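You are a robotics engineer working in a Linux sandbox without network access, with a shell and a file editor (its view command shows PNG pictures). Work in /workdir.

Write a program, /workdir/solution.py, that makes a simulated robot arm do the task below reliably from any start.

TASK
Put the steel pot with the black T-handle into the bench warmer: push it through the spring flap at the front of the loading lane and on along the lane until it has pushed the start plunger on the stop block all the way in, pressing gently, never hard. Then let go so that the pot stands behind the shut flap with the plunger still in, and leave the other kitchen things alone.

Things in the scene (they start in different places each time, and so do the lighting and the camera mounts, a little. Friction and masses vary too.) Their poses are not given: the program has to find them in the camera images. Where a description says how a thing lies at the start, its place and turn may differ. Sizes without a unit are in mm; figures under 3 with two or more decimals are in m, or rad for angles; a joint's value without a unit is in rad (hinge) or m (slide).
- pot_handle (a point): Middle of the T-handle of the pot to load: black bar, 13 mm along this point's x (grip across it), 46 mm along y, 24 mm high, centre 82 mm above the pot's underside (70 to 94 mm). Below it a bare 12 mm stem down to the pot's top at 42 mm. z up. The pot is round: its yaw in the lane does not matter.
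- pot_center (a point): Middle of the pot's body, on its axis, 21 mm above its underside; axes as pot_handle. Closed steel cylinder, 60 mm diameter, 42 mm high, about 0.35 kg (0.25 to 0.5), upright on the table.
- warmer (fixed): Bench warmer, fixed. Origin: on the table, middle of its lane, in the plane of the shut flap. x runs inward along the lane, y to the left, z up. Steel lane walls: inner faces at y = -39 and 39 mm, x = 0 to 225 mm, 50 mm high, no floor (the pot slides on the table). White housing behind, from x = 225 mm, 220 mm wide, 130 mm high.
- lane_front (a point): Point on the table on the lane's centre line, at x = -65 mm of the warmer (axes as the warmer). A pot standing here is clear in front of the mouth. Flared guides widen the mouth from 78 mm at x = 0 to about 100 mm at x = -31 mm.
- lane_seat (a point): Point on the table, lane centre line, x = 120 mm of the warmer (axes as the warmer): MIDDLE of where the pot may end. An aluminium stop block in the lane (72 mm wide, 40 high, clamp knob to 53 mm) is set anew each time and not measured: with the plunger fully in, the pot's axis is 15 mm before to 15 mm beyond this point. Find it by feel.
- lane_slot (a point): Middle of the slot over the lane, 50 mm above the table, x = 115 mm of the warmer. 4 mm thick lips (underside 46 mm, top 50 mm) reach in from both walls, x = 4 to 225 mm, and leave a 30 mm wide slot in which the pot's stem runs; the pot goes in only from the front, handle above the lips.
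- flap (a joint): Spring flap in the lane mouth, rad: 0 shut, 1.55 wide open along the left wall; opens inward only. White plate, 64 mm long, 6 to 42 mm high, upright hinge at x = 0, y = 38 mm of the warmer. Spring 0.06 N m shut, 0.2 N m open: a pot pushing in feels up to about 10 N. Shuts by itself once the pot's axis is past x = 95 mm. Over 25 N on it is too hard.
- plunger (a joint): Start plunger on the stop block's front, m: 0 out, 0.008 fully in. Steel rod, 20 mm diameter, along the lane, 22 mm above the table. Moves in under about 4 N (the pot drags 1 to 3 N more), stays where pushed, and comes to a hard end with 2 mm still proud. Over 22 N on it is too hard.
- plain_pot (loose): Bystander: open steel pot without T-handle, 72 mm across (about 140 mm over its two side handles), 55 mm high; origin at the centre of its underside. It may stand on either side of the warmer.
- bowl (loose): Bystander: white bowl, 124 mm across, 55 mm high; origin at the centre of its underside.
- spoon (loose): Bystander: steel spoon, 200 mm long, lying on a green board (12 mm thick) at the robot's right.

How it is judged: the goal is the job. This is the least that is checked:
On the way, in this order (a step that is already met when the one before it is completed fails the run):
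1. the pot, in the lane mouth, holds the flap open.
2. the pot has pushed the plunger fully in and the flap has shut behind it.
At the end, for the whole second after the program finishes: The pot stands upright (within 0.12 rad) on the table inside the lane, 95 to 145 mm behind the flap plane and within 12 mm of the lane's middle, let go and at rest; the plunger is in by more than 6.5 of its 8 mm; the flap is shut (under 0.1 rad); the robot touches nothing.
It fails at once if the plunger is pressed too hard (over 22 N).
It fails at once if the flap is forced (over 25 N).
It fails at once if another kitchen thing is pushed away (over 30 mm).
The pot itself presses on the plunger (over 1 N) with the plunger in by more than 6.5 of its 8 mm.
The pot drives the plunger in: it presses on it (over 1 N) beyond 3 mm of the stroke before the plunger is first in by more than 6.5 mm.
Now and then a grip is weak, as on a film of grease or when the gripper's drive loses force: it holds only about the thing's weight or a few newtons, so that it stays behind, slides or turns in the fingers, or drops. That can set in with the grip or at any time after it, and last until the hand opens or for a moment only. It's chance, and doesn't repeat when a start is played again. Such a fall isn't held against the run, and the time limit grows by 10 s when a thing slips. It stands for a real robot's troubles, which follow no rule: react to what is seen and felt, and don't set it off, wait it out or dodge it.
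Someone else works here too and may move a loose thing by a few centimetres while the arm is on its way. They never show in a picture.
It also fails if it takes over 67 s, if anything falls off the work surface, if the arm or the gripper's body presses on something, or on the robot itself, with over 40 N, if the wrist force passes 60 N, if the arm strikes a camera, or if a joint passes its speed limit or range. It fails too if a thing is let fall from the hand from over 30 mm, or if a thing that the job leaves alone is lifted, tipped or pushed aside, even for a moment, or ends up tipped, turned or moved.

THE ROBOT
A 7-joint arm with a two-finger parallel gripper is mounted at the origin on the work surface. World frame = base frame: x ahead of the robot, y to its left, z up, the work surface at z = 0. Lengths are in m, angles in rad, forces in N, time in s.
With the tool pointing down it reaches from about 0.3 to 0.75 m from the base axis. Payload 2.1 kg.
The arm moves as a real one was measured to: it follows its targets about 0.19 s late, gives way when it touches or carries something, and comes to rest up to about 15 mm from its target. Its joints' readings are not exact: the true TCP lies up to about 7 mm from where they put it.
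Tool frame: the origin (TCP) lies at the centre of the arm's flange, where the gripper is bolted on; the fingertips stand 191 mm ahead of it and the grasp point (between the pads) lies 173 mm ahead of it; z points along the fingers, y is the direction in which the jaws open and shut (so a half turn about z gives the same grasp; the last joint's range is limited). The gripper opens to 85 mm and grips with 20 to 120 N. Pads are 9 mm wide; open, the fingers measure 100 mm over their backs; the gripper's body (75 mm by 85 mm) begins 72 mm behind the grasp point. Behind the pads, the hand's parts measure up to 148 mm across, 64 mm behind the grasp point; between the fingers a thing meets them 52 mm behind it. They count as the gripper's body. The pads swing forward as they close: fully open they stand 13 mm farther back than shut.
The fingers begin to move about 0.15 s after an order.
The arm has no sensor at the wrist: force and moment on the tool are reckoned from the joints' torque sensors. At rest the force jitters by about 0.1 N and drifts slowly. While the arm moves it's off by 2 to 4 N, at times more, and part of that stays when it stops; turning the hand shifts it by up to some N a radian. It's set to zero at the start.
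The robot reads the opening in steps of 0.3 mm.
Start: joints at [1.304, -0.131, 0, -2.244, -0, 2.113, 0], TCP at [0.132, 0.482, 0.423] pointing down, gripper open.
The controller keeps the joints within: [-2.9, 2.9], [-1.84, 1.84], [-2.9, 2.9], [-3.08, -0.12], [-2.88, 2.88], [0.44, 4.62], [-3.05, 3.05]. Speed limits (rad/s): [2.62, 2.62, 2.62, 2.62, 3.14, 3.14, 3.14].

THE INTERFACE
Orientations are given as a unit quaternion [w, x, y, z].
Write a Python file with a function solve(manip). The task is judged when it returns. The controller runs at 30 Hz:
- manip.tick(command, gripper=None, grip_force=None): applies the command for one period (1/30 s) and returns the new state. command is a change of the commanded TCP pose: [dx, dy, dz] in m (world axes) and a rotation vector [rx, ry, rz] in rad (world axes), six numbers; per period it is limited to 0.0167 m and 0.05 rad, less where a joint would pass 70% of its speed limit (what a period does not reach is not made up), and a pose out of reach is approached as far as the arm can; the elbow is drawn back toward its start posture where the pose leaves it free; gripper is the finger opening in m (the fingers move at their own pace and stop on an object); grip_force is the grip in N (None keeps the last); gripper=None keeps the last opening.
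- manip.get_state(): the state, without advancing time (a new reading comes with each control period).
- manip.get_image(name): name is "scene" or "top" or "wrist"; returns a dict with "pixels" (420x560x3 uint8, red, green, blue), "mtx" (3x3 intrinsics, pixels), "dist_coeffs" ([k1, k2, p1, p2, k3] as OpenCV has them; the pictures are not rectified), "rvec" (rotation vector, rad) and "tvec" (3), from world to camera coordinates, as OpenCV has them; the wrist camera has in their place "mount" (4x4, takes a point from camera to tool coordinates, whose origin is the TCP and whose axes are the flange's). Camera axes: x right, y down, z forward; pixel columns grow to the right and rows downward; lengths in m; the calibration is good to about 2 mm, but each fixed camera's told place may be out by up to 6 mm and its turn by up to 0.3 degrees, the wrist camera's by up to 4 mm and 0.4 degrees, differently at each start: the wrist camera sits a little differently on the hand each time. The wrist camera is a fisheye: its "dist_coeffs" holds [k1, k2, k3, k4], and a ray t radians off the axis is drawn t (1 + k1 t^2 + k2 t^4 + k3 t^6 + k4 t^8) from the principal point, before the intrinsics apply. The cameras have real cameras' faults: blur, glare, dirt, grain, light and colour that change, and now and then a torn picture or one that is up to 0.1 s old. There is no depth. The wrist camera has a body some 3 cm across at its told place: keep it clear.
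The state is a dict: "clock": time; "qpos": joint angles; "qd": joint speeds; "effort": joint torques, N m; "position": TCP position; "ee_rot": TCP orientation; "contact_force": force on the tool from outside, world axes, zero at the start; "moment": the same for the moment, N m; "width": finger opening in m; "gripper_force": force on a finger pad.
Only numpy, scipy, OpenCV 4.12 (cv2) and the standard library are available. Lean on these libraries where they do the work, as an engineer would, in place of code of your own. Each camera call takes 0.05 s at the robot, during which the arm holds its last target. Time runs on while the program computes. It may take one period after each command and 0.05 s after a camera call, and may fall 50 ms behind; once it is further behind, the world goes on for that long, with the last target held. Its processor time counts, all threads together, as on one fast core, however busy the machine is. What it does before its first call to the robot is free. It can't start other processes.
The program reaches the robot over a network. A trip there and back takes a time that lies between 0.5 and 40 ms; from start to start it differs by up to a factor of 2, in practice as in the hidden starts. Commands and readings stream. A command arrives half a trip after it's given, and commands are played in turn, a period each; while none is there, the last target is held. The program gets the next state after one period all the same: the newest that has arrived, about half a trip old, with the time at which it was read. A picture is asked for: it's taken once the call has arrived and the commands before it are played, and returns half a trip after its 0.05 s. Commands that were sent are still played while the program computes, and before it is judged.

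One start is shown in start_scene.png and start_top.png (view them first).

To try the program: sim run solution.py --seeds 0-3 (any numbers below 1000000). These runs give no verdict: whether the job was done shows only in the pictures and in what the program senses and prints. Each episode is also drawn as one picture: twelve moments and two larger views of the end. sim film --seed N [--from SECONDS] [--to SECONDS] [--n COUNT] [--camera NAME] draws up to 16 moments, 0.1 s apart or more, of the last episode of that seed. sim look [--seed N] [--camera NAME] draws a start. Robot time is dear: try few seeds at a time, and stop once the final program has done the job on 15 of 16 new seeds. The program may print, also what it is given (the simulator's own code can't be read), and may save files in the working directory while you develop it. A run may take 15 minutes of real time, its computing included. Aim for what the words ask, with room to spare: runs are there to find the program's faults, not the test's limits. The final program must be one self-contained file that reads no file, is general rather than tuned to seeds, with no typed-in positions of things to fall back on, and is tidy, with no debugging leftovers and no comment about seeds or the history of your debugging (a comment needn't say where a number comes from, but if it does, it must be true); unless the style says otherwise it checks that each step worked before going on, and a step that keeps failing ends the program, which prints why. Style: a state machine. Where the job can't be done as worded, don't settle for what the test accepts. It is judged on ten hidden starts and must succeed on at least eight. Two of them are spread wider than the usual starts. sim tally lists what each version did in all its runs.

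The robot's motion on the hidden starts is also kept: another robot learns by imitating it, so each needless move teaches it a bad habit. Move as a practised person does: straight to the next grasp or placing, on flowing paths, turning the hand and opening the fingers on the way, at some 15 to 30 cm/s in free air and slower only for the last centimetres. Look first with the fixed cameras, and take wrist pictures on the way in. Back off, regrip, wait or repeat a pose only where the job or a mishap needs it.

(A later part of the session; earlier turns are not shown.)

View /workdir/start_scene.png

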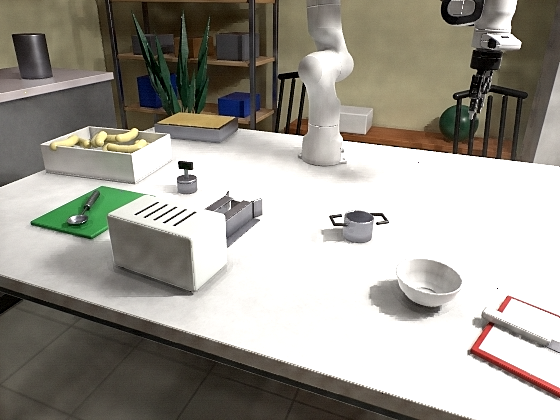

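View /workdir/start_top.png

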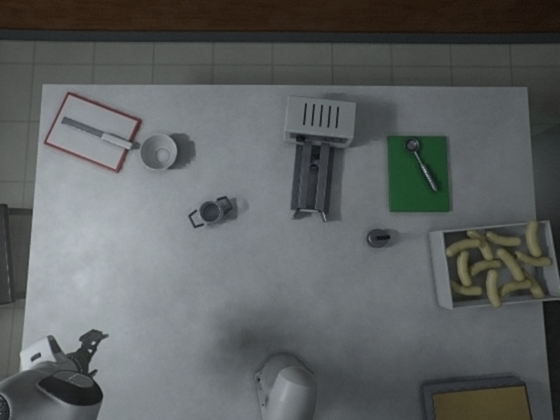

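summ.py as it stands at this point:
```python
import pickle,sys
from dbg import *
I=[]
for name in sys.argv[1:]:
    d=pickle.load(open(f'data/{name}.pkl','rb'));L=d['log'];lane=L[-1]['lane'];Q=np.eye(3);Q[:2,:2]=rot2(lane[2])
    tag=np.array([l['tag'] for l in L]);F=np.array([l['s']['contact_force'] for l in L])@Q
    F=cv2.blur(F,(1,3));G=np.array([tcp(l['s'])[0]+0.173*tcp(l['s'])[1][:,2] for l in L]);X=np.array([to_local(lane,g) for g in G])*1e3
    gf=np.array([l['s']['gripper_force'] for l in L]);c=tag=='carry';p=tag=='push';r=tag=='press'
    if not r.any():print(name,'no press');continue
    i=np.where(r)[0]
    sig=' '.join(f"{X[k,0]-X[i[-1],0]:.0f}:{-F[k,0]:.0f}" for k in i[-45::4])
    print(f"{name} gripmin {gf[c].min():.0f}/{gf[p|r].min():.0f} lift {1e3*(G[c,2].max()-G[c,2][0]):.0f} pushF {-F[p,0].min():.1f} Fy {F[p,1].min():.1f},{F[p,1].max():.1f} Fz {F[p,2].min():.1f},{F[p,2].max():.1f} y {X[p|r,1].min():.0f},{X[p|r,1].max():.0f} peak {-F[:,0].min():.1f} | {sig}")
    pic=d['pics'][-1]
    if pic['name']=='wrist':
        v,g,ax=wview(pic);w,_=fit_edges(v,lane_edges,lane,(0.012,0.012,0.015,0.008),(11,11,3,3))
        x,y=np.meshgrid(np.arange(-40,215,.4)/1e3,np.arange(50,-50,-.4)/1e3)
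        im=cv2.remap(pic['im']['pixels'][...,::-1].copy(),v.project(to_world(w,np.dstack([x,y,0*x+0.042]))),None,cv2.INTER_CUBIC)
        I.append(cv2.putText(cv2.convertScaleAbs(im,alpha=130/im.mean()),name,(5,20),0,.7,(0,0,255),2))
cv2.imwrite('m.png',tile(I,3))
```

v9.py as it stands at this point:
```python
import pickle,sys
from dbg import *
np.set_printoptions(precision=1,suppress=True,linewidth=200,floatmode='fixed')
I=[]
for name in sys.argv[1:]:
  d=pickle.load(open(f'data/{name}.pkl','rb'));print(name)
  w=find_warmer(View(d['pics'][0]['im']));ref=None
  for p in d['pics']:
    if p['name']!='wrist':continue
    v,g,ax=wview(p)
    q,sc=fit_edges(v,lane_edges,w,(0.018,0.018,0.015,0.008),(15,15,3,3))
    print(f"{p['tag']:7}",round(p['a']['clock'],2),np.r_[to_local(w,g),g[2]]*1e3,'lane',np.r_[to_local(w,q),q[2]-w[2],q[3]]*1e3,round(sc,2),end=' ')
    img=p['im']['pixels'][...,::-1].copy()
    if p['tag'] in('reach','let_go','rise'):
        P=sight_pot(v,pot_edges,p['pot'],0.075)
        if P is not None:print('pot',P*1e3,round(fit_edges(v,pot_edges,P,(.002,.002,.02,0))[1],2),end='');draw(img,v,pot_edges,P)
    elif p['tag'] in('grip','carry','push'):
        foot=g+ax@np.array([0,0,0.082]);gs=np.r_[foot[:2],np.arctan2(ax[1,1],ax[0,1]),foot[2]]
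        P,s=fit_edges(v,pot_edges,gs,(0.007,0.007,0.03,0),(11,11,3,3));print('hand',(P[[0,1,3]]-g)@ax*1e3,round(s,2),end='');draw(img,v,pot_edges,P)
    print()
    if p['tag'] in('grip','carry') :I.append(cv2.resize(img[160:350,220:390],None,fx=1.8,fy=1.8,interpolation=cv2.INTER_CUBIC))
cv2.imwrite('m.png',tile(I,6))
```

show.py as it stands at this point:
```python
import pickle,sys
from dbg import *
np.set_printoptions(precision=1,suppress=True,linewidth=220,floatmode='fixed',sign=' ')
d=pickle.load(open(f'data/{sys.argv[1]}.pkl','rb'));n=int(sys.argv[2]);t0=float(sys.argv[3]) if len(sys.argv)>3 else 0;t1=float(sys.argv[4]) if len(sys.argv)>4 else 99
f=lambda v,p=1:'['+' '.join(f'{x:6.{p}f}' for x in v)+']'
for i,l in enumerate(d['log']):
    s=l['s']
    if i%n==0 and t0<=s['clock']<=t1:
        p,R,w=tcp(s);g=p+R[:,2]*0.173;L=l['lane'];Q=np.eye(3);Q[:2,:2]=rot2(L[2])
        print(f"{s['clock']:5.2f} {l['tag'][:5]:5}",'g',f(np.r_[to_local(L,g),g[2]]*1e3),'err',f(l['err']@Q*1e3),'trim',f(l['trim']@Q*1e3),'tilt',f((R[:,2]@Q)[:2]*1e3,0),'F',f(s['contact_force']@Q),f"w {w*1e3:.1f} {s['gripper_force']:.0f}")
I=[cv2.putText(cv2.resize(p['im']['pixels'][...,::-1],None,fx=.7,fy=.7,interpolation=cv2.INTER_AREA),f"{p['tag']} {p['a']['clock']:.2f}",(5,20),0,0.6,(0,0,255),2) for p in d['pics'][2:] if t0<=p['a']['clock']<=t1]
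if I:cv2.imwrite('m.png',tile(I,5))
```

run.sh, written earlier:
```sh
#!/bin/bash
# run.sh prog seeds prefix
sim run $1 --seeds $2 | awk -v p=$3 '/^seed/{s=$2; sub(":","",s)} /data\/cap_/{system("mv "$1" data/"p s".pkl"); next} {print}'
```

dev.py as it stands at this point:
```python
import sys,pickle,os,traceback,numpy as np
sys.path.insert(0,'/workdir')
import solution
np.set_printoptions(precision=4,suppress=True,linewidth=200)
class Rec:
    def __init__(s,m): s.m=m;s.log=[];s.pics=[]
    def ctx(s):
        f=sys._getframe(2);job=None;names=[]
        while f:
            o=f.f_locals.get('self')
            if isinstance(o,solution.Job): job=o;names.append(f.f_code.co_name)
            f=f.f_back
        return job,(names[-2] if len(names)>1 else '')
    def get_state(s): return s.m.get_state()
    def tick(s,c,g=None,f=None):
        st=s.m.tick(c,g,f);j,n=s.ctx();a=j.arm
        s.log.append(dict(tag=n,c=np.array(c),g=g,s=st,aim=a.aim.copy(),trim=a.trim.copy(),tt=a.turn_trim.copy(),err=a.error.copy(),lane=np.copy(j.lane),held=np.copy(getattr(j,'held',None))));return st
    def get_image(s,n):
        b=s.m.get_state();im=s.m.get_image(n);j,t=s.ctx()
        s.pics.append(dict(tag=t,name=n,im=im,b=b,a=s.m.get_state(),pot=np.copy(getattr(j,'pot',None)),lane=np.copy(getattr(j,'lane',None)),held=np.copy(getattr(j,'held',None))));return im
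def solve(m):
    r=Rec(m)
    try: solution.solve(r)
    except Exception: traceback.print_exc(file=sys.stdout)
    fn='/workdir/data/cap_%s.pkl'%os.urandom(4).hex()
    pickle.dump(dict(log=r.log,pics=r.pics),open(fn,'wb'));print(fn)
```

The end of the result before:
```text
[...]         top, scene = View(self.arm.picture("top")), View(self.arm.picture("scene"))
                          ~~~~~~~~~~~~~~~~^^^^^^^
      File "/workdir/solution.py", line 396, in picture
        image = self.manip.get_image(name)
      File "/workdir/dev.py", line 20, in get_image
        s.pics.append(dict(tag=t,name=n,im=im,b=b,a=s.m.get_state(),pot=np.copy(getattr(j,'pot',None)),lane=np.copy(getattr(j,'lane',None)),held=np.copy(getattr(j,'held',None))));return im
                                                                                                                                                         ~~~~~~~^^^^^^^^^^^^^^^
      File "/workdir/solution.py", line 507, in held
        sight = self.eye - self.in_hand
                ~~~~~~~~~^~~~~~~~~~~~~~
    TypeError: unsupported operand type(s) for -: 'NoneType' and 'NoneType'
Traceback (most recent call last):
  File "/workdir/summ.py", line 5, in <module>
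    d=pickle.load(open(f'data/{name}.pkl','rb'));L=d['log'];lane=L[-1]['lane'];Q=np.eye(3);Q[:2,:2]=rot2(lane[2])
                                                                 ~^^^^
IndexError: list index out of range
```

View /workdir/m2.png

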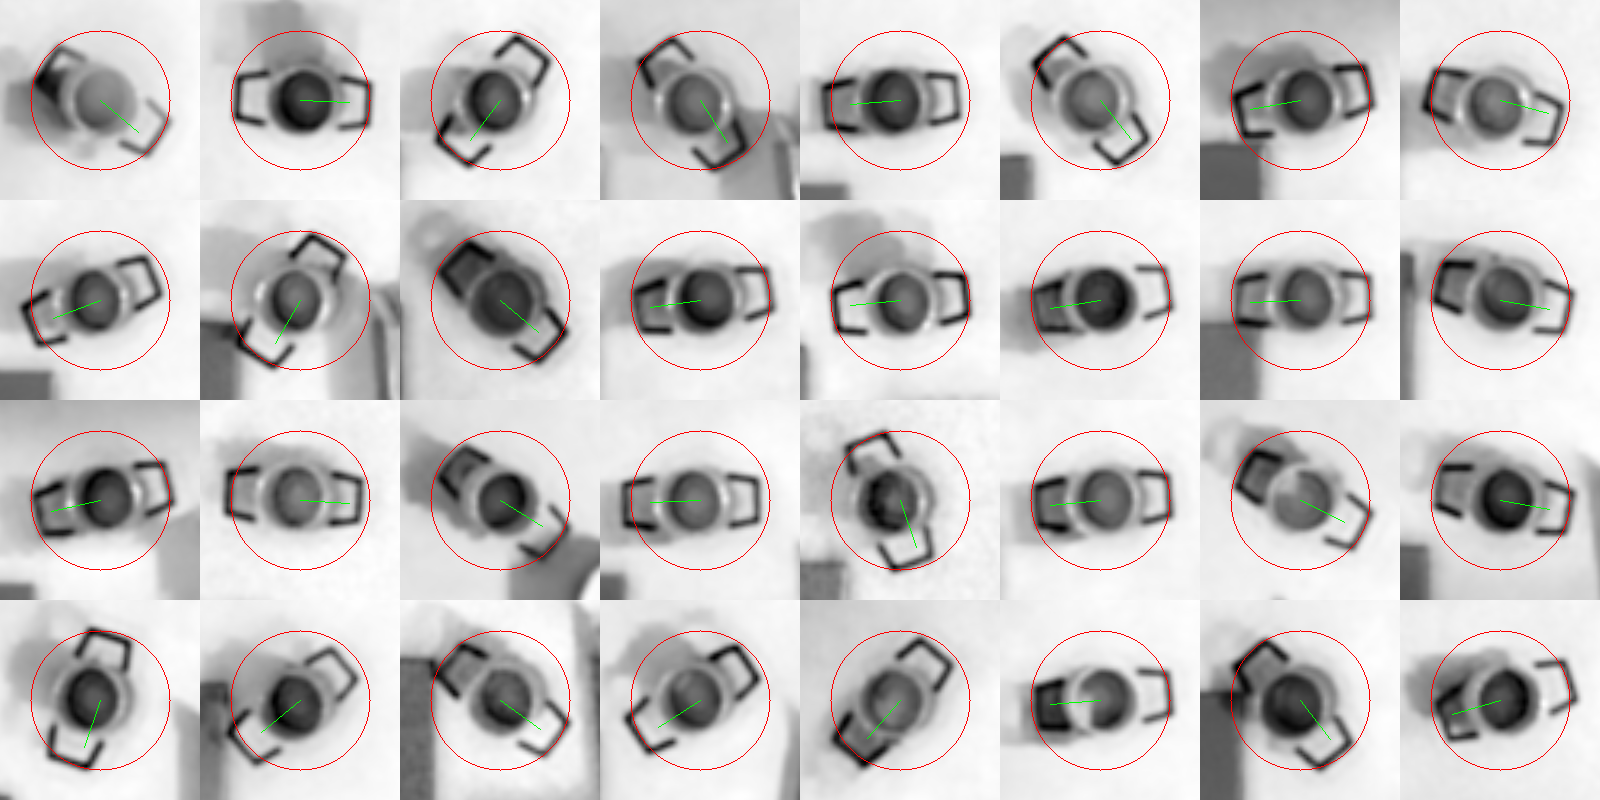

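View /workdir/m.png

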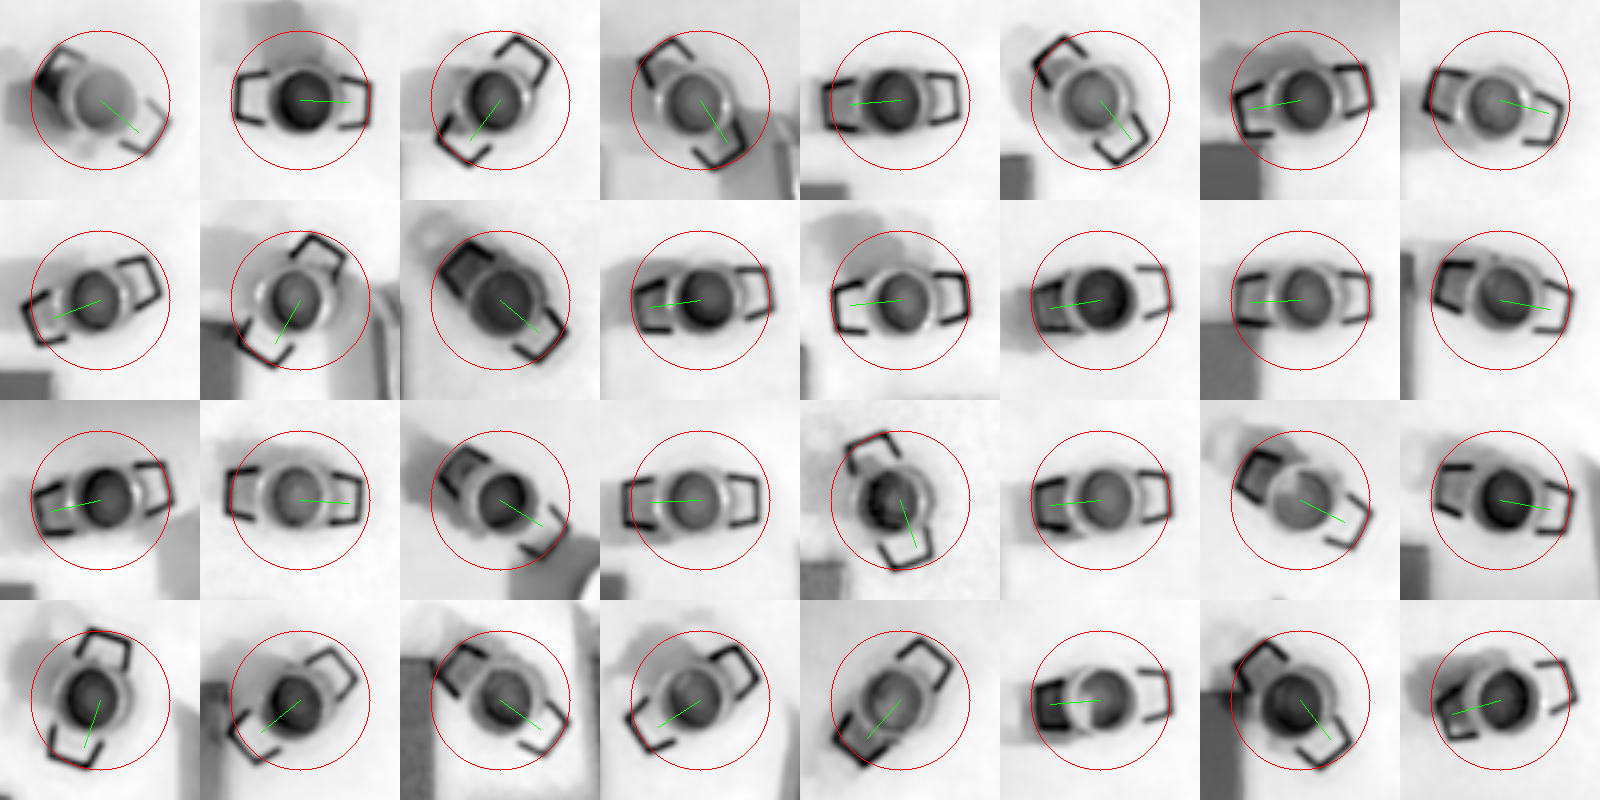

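```bash
cd /workdir; sed -i "s/getattr(j,'held',None)/j.in_hand/g" dev.py; for s in 118 124 136-137 152; do ./run.sh dev.py $s r | grep -v "drawn\| run$"; done; python3 summ.py r118 r124 r136 r137 r152
```

View /workdir/m.png

```text
seed 118: ran (16.02 s, 0.36 s of it while the program computed)
  peaks (forces smoothed over 0.04 s; joint_speed as a share of its limit): {'wrist_N': 11.35, 'joint_speed': 0.27}; upsets: ['pot was moved 15 mm at 2.0 s']
  printed:
      0.0 s  look
      0.1 s  reach
      3.5 s  grip
      4.3 s  carry
             the handle slides between the pads
      4.6 s  let_go
      5.5 s  grip
      6.1 s  carry
      8.9 s  push
     11.2 s  press
             hard stop at 120 mm, 8.6 N over the drag
     12.8 s  release
     14.6 s  verify
    Done: the pot stands 121 mm behind the flap, +2 mm off the middle.
seed 124: ran (13.54 s, 0.38 s of it while the program computed)
  peaks (forces smoothed over 0.04 s; joint_speed as a share of its limit): {'wrist_N': 11.88, 'joint_speed': 0.36}
  printed:
      0.0 s  look
      0.1 s  reach
      3.8 s  grip
      4.6 s  carry
      6.5 s  push
      8.8 s  press
             hard stop at 119 mm, 8.5 N over the drag
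     10.3 s  release
     12.1 s  verify
    Done: the pot stands 124 mm behind the flap, -0 mm off the middle.
seed 136: ran (14.49 s, 0.39 s of it while the program computed)
  peaks (forces smoothed over 0.04 s; joint_speed as a share of its limit): {'wrist_N': 11.88, 'joint_speed': 0.29}; upsets: ['pot was moved 29 mm at 2.0 s']
  printed:
      0.0 s  look
      0.1 s  reach
      3.4 s  grip
      4.2 s  carry
      7.0 s  push
      9.2 s  press
             hard stop at 130 mm, 8.7 N over the drag
     11.3 s  release
     13.1 s  verify
    Done: the pot stands 130 mm behind the flap, -0 mm off the middle.
seed 137: ran (17.27 s, 0.32 s of it while the program computed)
  peaks (forces smoothed over 0.04 s; joint_speed as a share of its limit): {'wrist_N': 12.56, 'joint_speed': 0.32}; upsets: ['pot was moved 26 mm at 3.4 s']
  printed:
      0.0 s  look
      0.1 s  reach
      5.2 s  grip
      6.8 s  carry
     10.1 s  push
     12.3 s  press
             hard stop at 122 mm, 8.8 N over the drag
     14.1 s  release
     15.9 s  verify
    Done: the pot stands 119 mm behind the flap, -1 mm off the middle.
seed 152: ran (16.18 s, 0.33 s of it while the program computed)
  peaks (forces smoothed over 0.04 s; joint_speed as a share of its limit): {'wrist_N': 12.66, 'joint_speed': 0.28}; upsets: ['pot was moved 19 mm at 3.3 s']
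  printed:
      0.0 s  look
      0.1 s  reach
      5.0 s  grip
      5.8 s  carry
      9.0 s  push
     11.2 s  press
             hard stop at 125 mm, 8.6 N over the drag
     13.0 s  release
     14.8 s  verify
    Done: the pot stands 119 mm behind the flap, -5 mm off the middle.
r118 gripmin 31/99 lift 17 pushF 6.2 Fy -5.3,-0.3 Fz -4.9,1.2 y -7,3 peak 11.7 | -27:2 -21:2 -17:1 -12:1 -10:3 -9:5 -8:5 -6:6 -3:6 -1:9 -0:10 0:11
r124 gripmin 99/99 lift 18 pushF 9.3 Fy -2.3,1.1 Fz -2.5,4.8 y -9,2 peak 14.6 | -29:4 -22:4 -17:5 -13:5 -10:6 -9:8 -9:8 -7:9 -4:9 -1:11 -0:12 0:14
r136 gripmin 98/98 lift 18 pushF 4.6 Fy -3.1,0.6 Fz -4.8,2.6 y -8,2 peak 10.1 | -21:0 -17:-1 -13:-1 -10:1 -10:2 -9:3 -7:4 -5:4 -1:5 -1:7 -0:8 0:9
r137 gripmin 99/99 lift 18 pushF 6.3 Fy -3.0,1.8 Fz -5.4,2.2 y -5,4 peak 12.6 | -22:1 -17:1 -13:1 -10:4 -10:5 -9:5 -7:6 -4:5 -1:8 -1:8 -0:10 0:12
r152 gripmin 99/99 lift 75 pushF 5.1 Fy -1.8,1.5 Fz -4.2,2.7 y -5,2 peak 12.7 | -22:1 -18:1 -14:2 -11:3 -10:4 -9:5 -7:6 -4:6 -1:7 -1:9 -0:10 0:12
```

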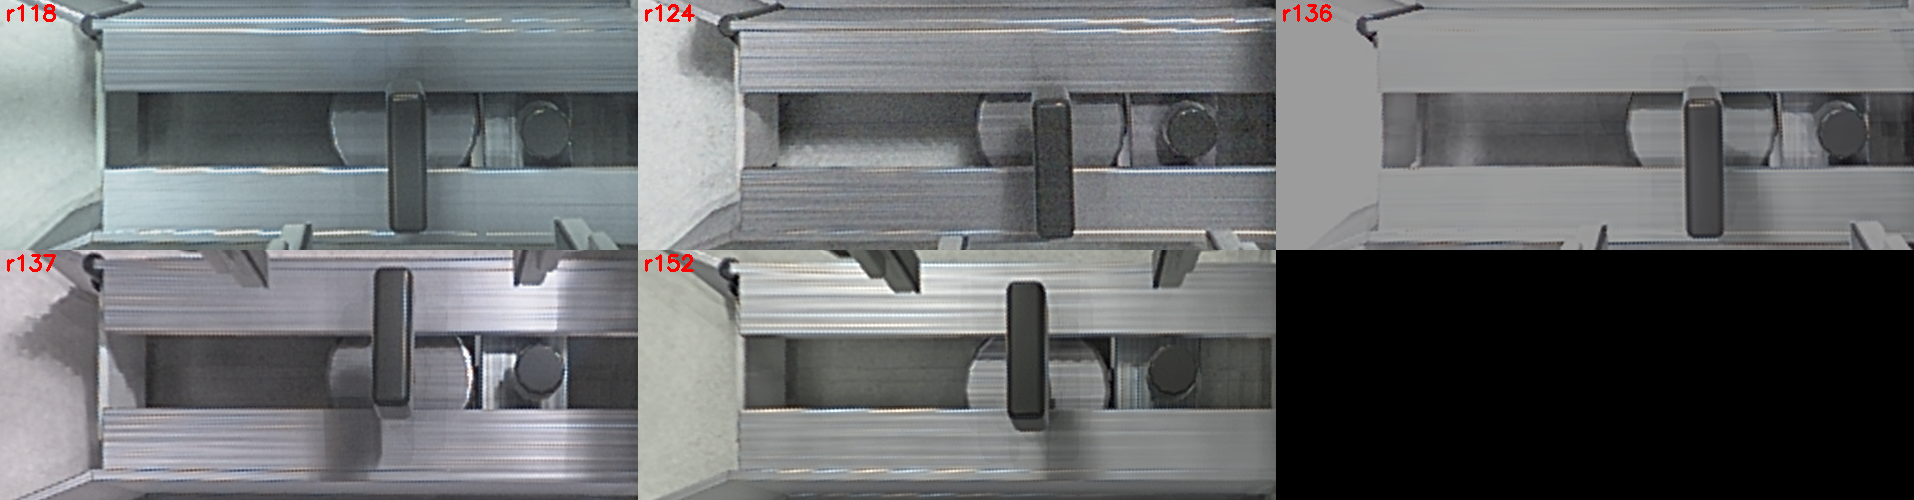

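```bash
cd /workdir; python3 v9.py r124 r137 r152 r136| cut -c1-150; python3 show.py r137 3 3.4 6.9;  python3 show.py r152 4 5.7 9.8; python3 show.py r118 2 4.1 6.2; python3 show.py r137 1000 0 11
```

View /workdir/m.png

```text
r124
reach   2.18 [-182.2  109.9  238.5] lane [-25.2   6.4 -15.0   8.0] 0.01 pot [ 470.6  158.8 1511.4    0.0] 0.44
reach   2.55 [-133.0   51.9  217.2] lane [ -1.2  -5.7 -15.0  -8.4] 0.27 pot [ 471.0  159.2 1555.7    0.0] 0.46
reach   2.91 [-101.7   25.6  185.2] lane [-2.4  3.1 -4.1 -6.9] 0.51 pot [ 470.8  159.8 1576.5    0.0] 0.5
reach   3.27 [-92.6  23.9 143.4] lane [-8.6  4.3 15.9 -5.6] 0.35 pot [ 469.7  160.6 1594.3    0.0] 0.57
grip    3.84 [-93.0  24.7  98.9] lane [-22.3 -10.9 -15.3   7.3] 0.08 hand [-4.1  1.3 82.0] 0.39
grip    4.57 [-94.4  24.7  85.4] lane [  0.2 -15.1   0.1   8.2] 0.03 hand [-1.4  0.1 82.0] 0.53
carry   5.2 [-90.8  22.8  91.8] lane [-22.4  -0.6  14.9   8.0] 0.05 hand [-1.7  0.4 82.0] 0.51
carry   5.57 [-90.5  20.5  98.7] lane [ 0.6  2.7 -0.1 -8.0] 0.08 hand [-1.3  0.6 82.0] 0.5
carry   5.93 [-88.5  15.8 101.4] lane [  0.2  -0.2   0.6 -10.0] 0.38 hand [-0.9  0.9 82.0] 0.44
carry   6.29 [-84.7   9.4 103.4] lane [-5.5  0.7 -7.8 -2.9] 0.33 hand [-0.7  0.9 82.0] 0.44
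push    6.92 [-58.7  -1.6  86.2] lane [ -4.9   2.0 -10.4   5.0] 0.48 hand [-1.6  0.1 82.0] 0.47
verify  12.19 [122.8  -0.8 154.1] lane [ -7.6   3.8 -11.2   1.9] 0.48 
r137
reach   3.63 [-116.9 -323.1  224.0] lane [-14.6  -7.9 -15.0  -8.0] 0.0 
reach   3.99 [-117.3 -400.7  210.4] lane [-14.4  -5.6 -15.0  -8.0] 0.0 pot [ 444.1 -387.3    5.0    0.0] 0.57
reach   4.35 [-104.2 -455.5  188.3] lane [-14.4  -3.3 -15.0  -8.0] 0.0 pot [ 444.1 -385.3    4.9    0.0] 0.45
reach   4.71 [ -88.6 -475.5  139.3] lane [-14.2  -0.1 -15.0  -8.0] 0.0 pot [ 445.8 -387.3    4.2    0.0] 0.45
grip    5.23 [ -86.3 -482.0  100.6] lane [-13.3   3.3 -15.0  -8.0] 0.0 hand [ 3.5 -1.2 82.0] 0.38
grip    6.77 [ -88.8 -474.0   86.1] lane [-12.8   4.5 -15.0  -8.0] 0.0 hand [-1.8 -1.0 82.0] 0.48
carry   7.6 [ -88.1 -412.8   98.4] lane [-13.2   1.0 -15.0  -8.0] 0.0 hand [-2.0 -1.0 82.0] 0.46
carry   8.16 [ -93.3 -285.6  102.3] lane [ 11.3 -32.3 -15.0   8.0] 0.01 hand [-1.8 -0.7 82.0] 0.46
carry   8.72 [ -98.6 -160.2  103.7] lane [  2.6 -16.7   0.4   9.3] 0.31 hand [-1.5 -0.7 82.0] 0.44
carry   9.18 [-99.8 -85.9 103.4] lane [ -0.3 -11.3  -6.3  10.3] 0.45 hand [-1.2 -1.2 82.0] 0.42
carry   9.53 [-98.3 -47.9 103.6] lane [ 5.6 -8.0 -7.0  8.5] 0.55 hand [-1.3 -1.4 82.0] 0.44
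carry   9.9 [-94.9 -23.2  98.1] lane [ 6.6 -5.8 -8.2  6.4] 0.45 hand [-1.4 -1.4 82.0] 0.47
push    10.5 [-53.5  -2.3  86.0] lane [ 7.5 -5.0 -8.4  6.6] 0.51 hand [-2.5 -1.6 81.9] 0.44
verify  15.97 [130.1  -2.4 163.1] lane [ 6.8 -2.0 -9.0  2.2] 0.48 
r152
reach   3.44 [ -9.3  12.8 227.2] lane [ 16.1  -4.4 -13.9   9.3] 0.5 pot [ 606.0 -221.2 2419.1    0.0] 0.5
reach   3.81 [ 39.0 -56.0 208.0] lane [ 17.5  -1.9 -12.9   5.0] 0.53 pot [ 606.3 -218.2 2272.8    0.0] 0.44
reach   4.17 [ 64.4 -88.9 175.6] lane [ 17.4  -1.1 -16.2   7.1] 0.56 pot [ 604.3 -214.9 2422.4    0.0] 0.51
reach   4.54 [ 66.7 -88.9 139.6] lane [17.9 -0.2 -9.9  4.7] 0.55 pot [ 604.6 -214.3 2431.3    0.0] 0.56
grip    5.08 [ 67.0 -87.7  99.3] lane [-11.9  -1.0  -3.1   6.2] 0.32 hand [-8.0 -0.5 81.9] 0.43
grip    5.8 [ 64.7 -89.6  84.4] lane [-11.5  -0.8 -12.3   7.2] 0.25 hand [-1.3 -2.8 82.0] 0.49
carry   6.62 [ 64.5 -89.2 133.0] lane [ 17.9  -2.0 -13.1   8.7] 0.57 hand [-1.6 -1.5 82.0] 0.53
carry   7.18 [ 36.1 -60.4 154.5] lane [-11.9  -3.1 -14.6  10.0] 0.24 hand [-1.1 -1.0 82.0] 0.46
carry   7.67 [-22.0 -12.3 159.5] lane [ 17.6  -2.6 -16.0   3.1] 0.47 hand [-1.7 -1.2 82.0] 0.54
carry   8.03 [-44.1   1.3 153.2] lane [ 17.2  -4.1 -13.5   6.4] 0.54 hand [-1.5 -2.5 82.0] 0.52
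carry   8.39 [-48.0   1.3 132.1] lane [ 13.3  -4.0 -14.1   6.7] 0.48 hand [-1.3 -2.9 82.0] 0.5
carry   8.75 [-45.4   0.2 107.0] lane [ 13.2  -3.8 -12.3   6.5] 0.5 hand [-1.2 -1.2 82.0] 0.54
push    9.25 [-43.8  -2.1  83.9] lane [ 13.2  -3.3 -12.8   6.0] 0.49 hand [-1.1 -1.1 82.0] 0.53
verify  14.88 [144.0  -0.8 157.1] lane [ 16.9   0.2 -14.1  13.7] 0.49 
r136
reach   1.86 [-225.9  361.9  243.4] lane [-3.4 -8.2 -2.4 -1.1] 0.37 pot [ 411.3  345.9 1278.7    0.0] 0.4
reach   2.22 [-157.9  326.9  221.0] lane [ -7.7  -5.4 -14.6  -0.7] 0.36 pot [ 416.7  318.7 1449.3    0.0] 0.52
reach   2.58 [-116.2  306.4  181.5] lane [ -7.6  10.9 -14.2  -6.4] 0.37 pot [ 417.2  318.1 1454.6    0.0] 0.55
reach   2.95 [-104.6  292.9  140.0] lane [-10.1  15.4  -6.4  -2.5] 0.37 pot [ 417.3  318.3 1476.5    0.0] 0.53
grip    3.48 [-108.3  292.2   99.9] lane [-5.3 16.2 -6.7 -1.7] 0.3 hand [-3.7  1.6 82.0] 0.37
grip    4.22 [-107.9  292.7   85.3] lane [ 0.4 11.1 10.2 -6.1] 0.22 hand [-0.6  4.1 82.0] 0.5
carry   5.04 [-99.7 247.5  92.3] lane [ -7.5 -28.7 -15.0  -8.0] 0.0 hand [-0.2  4.1 82.0] 0.47
carry   5.61 [-103.6  148.1  101.7] lane [-23.9  10.9 -14.9   8.0] 0.04 hand [-0.2  2.8 82.0] 0.5
carry   6.01 [-102.7   83.7  103.2] lane [ -4.6 -13.6 -27.1   0.3] 0.19 hand [-0.4  2.9 82.0] 0.5
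carry   6.38 [-98.6  42.2 101.3] lane [ -2.4  -4.6 -12.0   0.8] 0.4 hand [-0.3  3.5 82.0] 0.48
carry   6.74 [-91.2  13.0 100.1] lane [ -1.9  -4.7 -12.0   1.2] 0.4 hand [-0.2  3.7 82.0] 0.5
push    7.4 [-58.0  -4.8  85.4] lane [-2.5 -3.9 -9.6  1.4] 0.41 hand [-0.9  4.2 81.9] 0.51
verify  13.13 [135.4  -4.1 161.7] lane [ -1.8  -1.1 -11.1   0.9] 0.39 
 3.47 reach g [-116.9 -290.0  228.2] err [   3.1    2.5   -0.5] trim [   5.0   -3.0   -2.1] tilt [     4     -9] F [   0.5    1.3    0.6] w 60.0 0
 3.57 reach g [-116.8 -318.5  224.7] err [   2.4    1.1   -0.2] trim [   5.5   -3.0   -2.2] tilt [     4     -4] F [  -1.7    1.3   -0.1] w 60.0 0
 3.73 reach g [-118.6 -363.2  218.5] err [   2.0   -1.8   -0.9] trim [   5.9   -3.1   -2.3] tilt [     3      0] F [  -1.8    0.2   -0.1] w 60.0 0
 3.83 reach g [-118.5 -381.3  215.0] err [   2.0   -2.9   -1.2] trim [   6.3   -3.3   -2.5] tilt [     1      0] F [  -0.2    1.4    0.4] w 60.0 0
 3.93 reach g [-117.3 -399.1  210.8] err [   0.1   -0.5   -0.7] trim [   6.5   -3.3   -2.6] tilt [     3      3] F [  -0.6    1.6    0.9] w 60.0 0
 4.09 reach g [-118.5 -428.5  201.1] err [  -1.1   -4.5   -2.7] trim [   6.3   -3.4   -2.7] tilt [    -1     -3] F [  -0.9    0.6    0.5] w 60.0 0
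 4.19 reach g [-114.9 -441.2  194.9] err [  -2.4   -3.7   -3.3] trim [   5.9   -3.9   -3.1] tilt [     0     -1] F [  -2.4    1.5    0.2] w 60.0 0
 4.29 reach g [-105.0 -454.5  189.1] err [  -2.4   -3.2   -3.5] trim [   5.2   -4.1   -3.6] tilt [     4     -2] F [  -0.5    0.7    2.0] w 60.0 0
 4.45 reach g [ -92.7 -469.9  169.6] err [   0.0   -5.9   -5.8] trim [   4.9   -5.0   -3.8] tilt [    -8    -11] F [   0.5    1.0    0.6] w 60.0 0
 4.55 reach g [ -90.0 -473.8  154.6] err [  -0.8   -3.8   -2.3] trim [   4.7   -5.9   -4.2] tilt [   -20    -13] F [  -1.0    0.4    0.2] w 60.0 0
 4.65 reach g [ -88.6 -475.4  140.3] err [  -1.9   -1.9    5.0] trim [   4.4   -6.3   -4.0] tilt [   -26    -13] F [   0.5   -0.4   -0.1] w 60.0 0
 4.81 reach g [ -88.6 -477.6  122.7] err [  -2.0    0.7    6.0] trim [   4.0   -6.3   -3.5] tilt [   -28    -10] F [  -0.2    0.5    0.3] w 60.0 0
 4.91 reach g [ -88.7 -479.1  116.0] err [  -1.3    2.3    5.0] trim [   3.7   -5.9   -2.8] tilt [   -26     -8] F [  -0.4    0.7    0.9] w 60.0 0
 5.01 reach g [ -87.9 -480.4  110.5] err [  -1.5    3.1    5.5] trim [   3.5   -5.4   -2.2] tilt [   -20     -6] F [   0.3    2.1    0.0] w 60.0 0
 5.11 reach g [ -86.9 -481.5  105.1] err [  -1.7    3.4    2.7] trim [   3.2   -4.8   -1.9] tilt [   -14     -4] F [  -0.8    2.8   -0.2] w 60.0 0
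 5.27 grip  g [ -85.9 -482.3   95.5] err [  -2.6    4.0    0.3] trim [   2.8   -4.0   -1.8] tilt [    -7     -2] F [  -0.1    0.4   -0.2] w 60.0 0
 5.37 grip  g [ -86.2 -482.0   90.2] err [  -2.4    3.8   -0.4] trim [   2.3   -3.3   -1.8] tilt [    -6     -1] F [   0.2    0.1   -0.5] w 60.0 0
 5.47 grip  g [ -86.0 -480.6   86.5] err [  -2.4    3.0    1.1] trim [   1.8   -2.6   -1.7] tilt [    -3      2] F [   0.2    0.2   -0.2] w 60.0 0
 5.57 grip  g [ -85.2 -478.8   83.7] err [  -3.4    2.9    1.8] trim [   1.2   -2.0   -1.4] tilt [     1      4] F [  -0.8    1.6   -0.4] w 60.0 0
 5.67 grip  g [ -84.4 -477.4   81.5] err [  -4.6    2.6    3.2] trim [   0.4   -1.5   -0.9] tilt [     5      7] F [  -0.1    1.0    0.2] w 60.0 0
 5.77 grip  g [ -83.9 -476.7   80.0] err [  -5.4    2.1    4.7] trim [  -0.7   -1.0   -0.0] tilt [     7      9] F [  -0.2    0.5    0.2] w 60.0 0
 5.87 grip  g [ -84.2 -476.8   79.1] err [  -5.4    2.2    5.7] trim [  -1.8   -0.6    1.0] tilt [     7      9] F [  -0.8    1.0   -0.4] w 60.0 0
 5.97 grip  g [ -85.0 -477.0   79.2] err [  -4.7    2.5    5.9] trim [  -2.7   -0.1    2.2] tilt [     7      9] F [  -0.5    1.9   -0.4] w 60.0 0
 6.07 grip  g [ -86.1 -477.0   80.2] err [  -3.7    2.5    5.2] trim [  -3.5    0.4    3.3] tilt [     6      8] F [  -0.7    2.4   -0.8] w 60.0 0
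 6.17 grip  g [ -87.1 -476.7   81.6] err [  -2.7    2.4    3.9] trim [  -4.1    0.9    4.2] tilt [     6      7] F [  -1.4    1.3   -0.7] w 60.0 0
 6.27 grip  g [ -87.9 -476.3   83.1] err [  -1.8    2.0    2.4] trim [  -4.6    1.3    4.8] tilt [     5      6] F [  -1.1    1.6   -0.5] w 60.0 0
 6.37 grip  g [ -88.4 -475.6   84.4] err [  -1.1    1.4    1.0] trim [  -4.8    1.6    5.1] tilt [     5      5] F [  -0.5    1.3   -0.8] w 55.3 0
 6.47 grip  g [ -88.7 -474.9   85.2] err [  -0.8    0.6   -0.0] trim [  -5.0    1.8    5.1] tilt [     4      4] F [  -0.5    1.9   -0.7] w 40.3 0
 6.57 grip  g [ -89.0 -474.3   85.6] err [  -0.5   -0.0   -0.6] trim [  -5.1    1.8    5.0] tilt [     3      3] F [   0.1    2.1   -1.1] w 25.3 0
 6.67 grip  g [ -88.7 -474.0   85.9] err [  -0.3   -0.5   -0.7] trim [  -5.1    1.8    5.0] tilt [     4      2] F [  -2.7    2.0    1.8] w 11.1 55
 6.83 carry g [ -89.0 -473.9   86.1] err [  -0.4   -0.5   -1.1] trim [  -5.2    1.8    4.9] tilt [     3      1] F [  -0.3    1.2   -0.9] w 9.5 100
 5.74 grip  g [  47.2  -88.6   84.4] err [  -1.9    0.6    1.0] trim [  -1.8   -2.2   -0.9] tilt [     3      4] F [  -0.8   -1.2   -2.8] w 9.7 99
 5.93 carry g [  47.2  -88.6   84.3] err [  -2.0    0.9    0.7] trim [  -2.4   -1.9   -0.7] tilt [     2      3] F [  -1.5   -1.3    0.5] w 9.7 100
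 6.07 carry g [  47.2  -88.5   84.5] err [  -2.0    0.8    0.6] trim [  -2.9   -1.7   -0.6] tilt [     1      1] F [  -1.9   -1.7   -3.4] w 9.7 99
 6.20 carry g [  47.4  -89.2   86.1] err [  -2.0    1.2    3.2] trim [  -3.4   -1.5   -0.2] tilt [     1     -4] F [  -2.1   -2.6   -5.7] w 9.7 99
 6.33 carry g [  48.9  -90.2   95.6] err [  -3.6    2.4    7.9] trim [  -4.2   -0.9    0.2] tilt [     8     -9] F [  -0.3   -1.0   -5.3] w 9.7 99
 6.47 carry g [  48.0  -89.3  114.8] err [  -3.1    1.9   10.7] trim [  -5.1   -0.3    0.8] tilt [     9     -8] F [  -0.9   -1.6   -3.9] w 9.7 99
 6.66 carry g [  45.6  -87.2  145.0] err [  -1.3   -0.0    5.3] trim [  -5.7   -0.1    1.5] tilt [    12     -2] F [  -1.0    0.2   -1.3] w 9.7 99
 6.79 carry g [  44.2  -85.7  156.3] err [  -1.6    0.1    1.2] trim [  -5.9   -0.2    2.0] tilt [    13     -2] F [   0.5   -1.6   -4.0] w 9.7 99
 6.92 carry g [  40.8  -81.0  158.5] err [  -2.7    0.1   -0.7] trim [  -6.4   -0.3    1.8] tilt [     8     -4] F [  -0.3   -1.9   -3.8] w 9.7 99
 7.06 carry g [  28.4  -68.7  155.8] err [  -4.2    0.2    3.0] trim [  -6.9   -0.7    2.2] tilt [   -10      1] F [  -0.3   -1.5   -4.4] w 9.7 99
 7.25 carry g [   1.9  -44.5  154.4] err [  -4.4   -0.6    5.5] trim [  -7.6   -1.2    3.5] tilt [   -31     11] F [  -1.6    1.6   -4.9] w 9.7 99
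 7.38 carry g [ -13.3  -31.7  156.8] err [  -4.4   -0.4    3.4] trim [  -8.5   -1.6    4.6] tilt [   -30     12] F [  -0.9   -1.7   -3.3] w 9.7 99
 7.52 carry g [ -27.8  -20.4  158.8] err [  -1.3   -1.9    1.1] trim [  -8.9   -2.2    5.2] tilt [   -23     10] F [   0.6    0.3   -2.6] w 9.7 99
 7.71 carry g [ -48.3   -4.1  159.5] err [  -0.2   -0.4   -0.4] trim [  -9.1   -2.5    5.2] tilt [   -14      8] F [  -0.3    1.8   -3.8] w 9.7 99
 7.84 carry g [ -57.8    1.9  158.4] err [   2.3   -0.3   -1.8] trim [  -8.8   -2.5    4.9] tilt [    -9      6] F [  -1.1    0.3   -3.0] w 9.7 99
 7.97 carry g [ -61.8    3.3  153.7] err [   5.3   -1.2   -1.8] trim [  -7.5   -2.8    4.5] tilt [    -1      3] F [   0.1    1.0   -2.9] w 9.7 99
 8.17 carry g [ -65.6    4.2  142.4] err [   8.1   -1.4   -5.7] trim [  -5.6   -3.2    3.8] tilt [     4      0] F [  -0.2    0.5   -4.1] w 9.7 99
 8.30 carry g [ -65.9    4.1  134.9] err [   9.1   -1.4   -4.7] trim [  -3.2   -3.5    2.7] tilt [     6     -1] F [   0.3    0.9   -3.7] w 9.7 99
 8.49 carry g [ -63.7    5.0  120.9] err [   6.9   -1.0   -5.2] trim [  -1.2   -3.8    1.8] tilt [     6     -3] F [  -0.2    0.8   -3.2] w 9.7 99
 8.62 carry g [ -63.0    4.6  111.8] err [   6.2   -0.8   -1.2] trim [   0.6   -4.1    1.0] tilt [     3     -3] F [   0.3    1.0   -2.5] w 9.7 99
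 8.82 carry g [ -58.3    3.4   99.5] err [   4.9   -0.6    1.1] trim [   2.0   -4.3    1.1] tilt [     2     -4] F [  -0.8    1.9   -4.0] w 9.7 99
 8.95 carry g [ -58.3    2.9   92.7] err [   4.8   -0.3    2.4] trim [   3.3   -4.4    1.5] tilt [    -0     -4] F [  -0.9    1.6   -4.8] w 9.7 99
 9.08 push  g [ -58.1    2.4   87.0] err [   2.7    0.2    3.8] trim [   3.5   -4.4    1.7] tilt [    -1     -4] F [  -0.7    1.4   -3.8] w 9.7 99
 9.28 push  g [ -55.3    0.9   83.9] err [   0.0    1.2    0.7] trim [   3.5   -4.2    1.7] tilt [     4     -6] F [  -1.7    0.3   -0.6] w 9.7 99
 9.42 push  g [ -51.4    1.2   83.9] err [   3.5    1.0   -2.2] trim [   3.5   -3.9    1.7] tilt [     6     -6] F [  -2.1    0.2    0.9] w 9.7 99
 9.55 push  g [ -43.8    1.4   84.0] err [   1.8    0.9   -3.1] trim [   3.5   -3.7    1.7] tilt [    12     -7] F [  -2.5    0.9    0.3] w 9.7 99
 9.68 push  g [ -32.6    1.0   84.2] err [   1.6    1.3   -4.2] trim [   3.5   -3.4    1.7] tilt [    20     -9] F [  -1.1    1.0    1.2] w 9.7 100
 4.10 grip  g [-110.7  324.2   85.8] err [   0.2   -1.4   -0.7] trim [  -2.5    3.1   -1.5] tilt [    -5      4] F [   1.1   -1.1   -0.7] w 30.3 0
 4.17 grip  g [-110.8  324.3   85.7] err [   0.2   -1.6   -0.7] trim [  -2.5    3.0   -1.5] tilt [    -5      5] F [   0.8   -1.2   -0.3] w 20.3 0
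 4.23 grip  g [-110.7  324.4   85.7] err [   0.3   -1.8   -0.6] trim [  -2.5    3.0   -1.5] tilt [    -6      6] F [   0.2   -1.8    2.3] w 11.1 55
 4.37 carry g [-110.6  324.6   85.9] err [   0.0   -2.0   -0.9] trim [  -2.5    2.9   -1.6] tilt [    -6      8] F [   0.2   -1.8    3.5] w 9.5 100
 4.43 carry g [-110.5  324.6   85.9] err [   0.0   -2.0   -0.9] trim [  -2.5    2.6   -1.7] tilt [    -6      9] F [   0.6   -1.5    2.7] w 9.5 100
 4.50 carry g [-110.6  324.7   85.9] err [  -0.0   -2.0   -1.0] trim [  -2.5    2.3   -1.8] tilt [    -7      9] F [   1.0   -0.1   -1.1] w 11.4 41
 4.57 carry g [-110.7  324.8   85.9] err [   0.1   -2.1   -0.9] trim [  -2.5    2.1   -2.0] tilt [    -7     10] F [   0.1   -0.6   -1.7] w 12.0 31
 4.63 let_g g [-110.6  324.7   85.9] err [   0.1   -2.2   -0.5] trim [  -2.5    2.1   -2.0] tilt [    -7     10] F [  -0.5   -0.2   -3.0] w 12.0 30
 4.70 let_g g [-110.2  324.4   86.0] err [  -0.1   -2.4    0.8] trim [  -2.5    2.1   -2.0] tilt [    -7     10] F [  -0.3    0.5   -3.2] w 12.0 30
 4.77 let_g g [-110.0  324.1   86.0] err [  -0.3   -3.7    3.4] trim [  -2.5    2.1   -2.0] tilt [    -7     10] F [   0.1    0.1   -1.1] w 16.7 0
 4.83 let_g g [-109.5  323.7   86.4] err [  -0.6   -5.4    5.2] trim [  -2.5    2.1   -2.0] tilt [    -6      9] F [   0.0   -0.7   -1.5] w 26.7 0
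 4.90 let_g g [-109.2  323.5   86.7] err [  -1.1   -5.1    4.8] trim [  -2.5    2.1   -2.0] tilt [    -5      9] F [  -0.2   -0.8   -1.1] w 36.7 0
 4.97 let_g g [-109.0  323.4   86.8] err [  -1.3   -5.0    4.6] trim [  -2.5    2.1   -2.0] tilt [    -4      8] F [   0.1   -0.9   -0.6] w 46.7 0
 5.03 let_g g [-109.0  323.3   86.7] err [  -1.4   -4.9    4.6] trim [  -2.5    2.1   -2.0] tilt [    -3      7] F [  -0.1   -0.9   -0.6] w 56.7 0
 5.10 let_g g [-109.1  323.4   86.7] err [  -1.3   -4.9    4.7] trim [  -2.5    2.1   -2.0] tilt [    -2      6] F [  -0.2   -0.9   -1.0] w 60.0 0
 5.17 let_g g [-109.3  323.5   86.6] err [  -1.2   -5.0    4.7] trim [  -2.5    2.1   -2.0] tilt [    -2      5] F [  -0.6   -0.9   -1.0] w 60.0 0
 5.30 let_g g [-109.5  323.6   86.5] err [  -0.9   -5.1    4.8] trim [  -2.6    1.4   -1.3] tilt [    -1      3] F [  -0.1   -1.4    0.0] w 60.0 0
 5.37 let_g g [-109.5  323.6   86.5] err [  -0.9   -5.1    4.9] trim [  -2.7    0.7   -0.7] tilt [    -1      3] F [   0.1   -1.1    0.4] w 60.0 0
 5.43 let_g g [-109.4  323.5   86.5] err [  -0.9   -5.1    4.9] trim [  -2.8    0.0   -0.0] tilt [    -0      2] F [   0.0   -1.5    0.5] w 60.0 0
 5.56 grip  g [-109.5  323.4   86.4] err [  -0.9   -4.5    4.4] trim [  -2.9   -0.6    0.6] tilt [    -0      2] F [  -0.3   -1.7    1.1] w 60.0 0
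 5.62 grip  g [-109.7  323.5   86.2] err [  -0.5   -3.6    3.1] trim [  -3.0   -1.1    1.0] tilt [    -0      1] F [  -0.4   -1.3    0.8] w 60.0 0
 5.69 grip  g [-109.9  323.5   86.1] err [  -0.1   -2.4    1.4] trim [  -3.0   -1.4    1.2] tilt [    -0      1] F [  -0.3   -1.1    0.9] w 59.5 0
 5.76 grip  g [-110.1  323.6   86.0] err [   0.2   -2.2    1.1] trim [  -3.0   -1.7    1.3] tilt [    -0      1] F [   0.2   -0.8    0.9] w 50.3 0
 5.83 grip  g [-110.3  323.6   85.9] err [   0.5   -1.6    0.3] trim [  -3.0   -1.9    1.4] tilt [    -1      0] F [  -0.2   -1.0    0.6] w 40.3 0
 5.89 grip  g [-110.4  323.5   85.7] err [   0.8   -1.1   -0.2] trim [  -2.9   -2.1    1.4] tilt [    -1     -0] F [  -0.2   -1.3    0.8] w 30.3 0
 5.96 grip  g [-110.4  323.4   85.6] err [   0.9   -0.8   -0.4] trim [  -2.8   -2.2    1.3] tilt [    -1     -0] F [  -0.4   -1.4    0.6] w 20.3 0
 6.03 grip  g [-110.2  323.5   85.7] err [   0.8   -0.5   -0.5] trim [  -2.8   -2.2    1.3] tilt [    -0      0] F [  -1.7   -4.0    8.0] w 11.1 56
 6.15 carry g [-110.0  323.2   85.9] err [   0.4   -0.4   -0.9] trim [  -2.8   -2.2    1.3] tilt [     0      0] F [  -0.5   -1.5    1.7] w 9.5 100
 0.47 reach g [-359.5  406.0  250.4] err [  -0.0    0.0   -0.0] trim [  -0.0    0.0   -0.0] tilt [     1      2] F [   0.1    0.0   -0.0] w 85.3 0
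```

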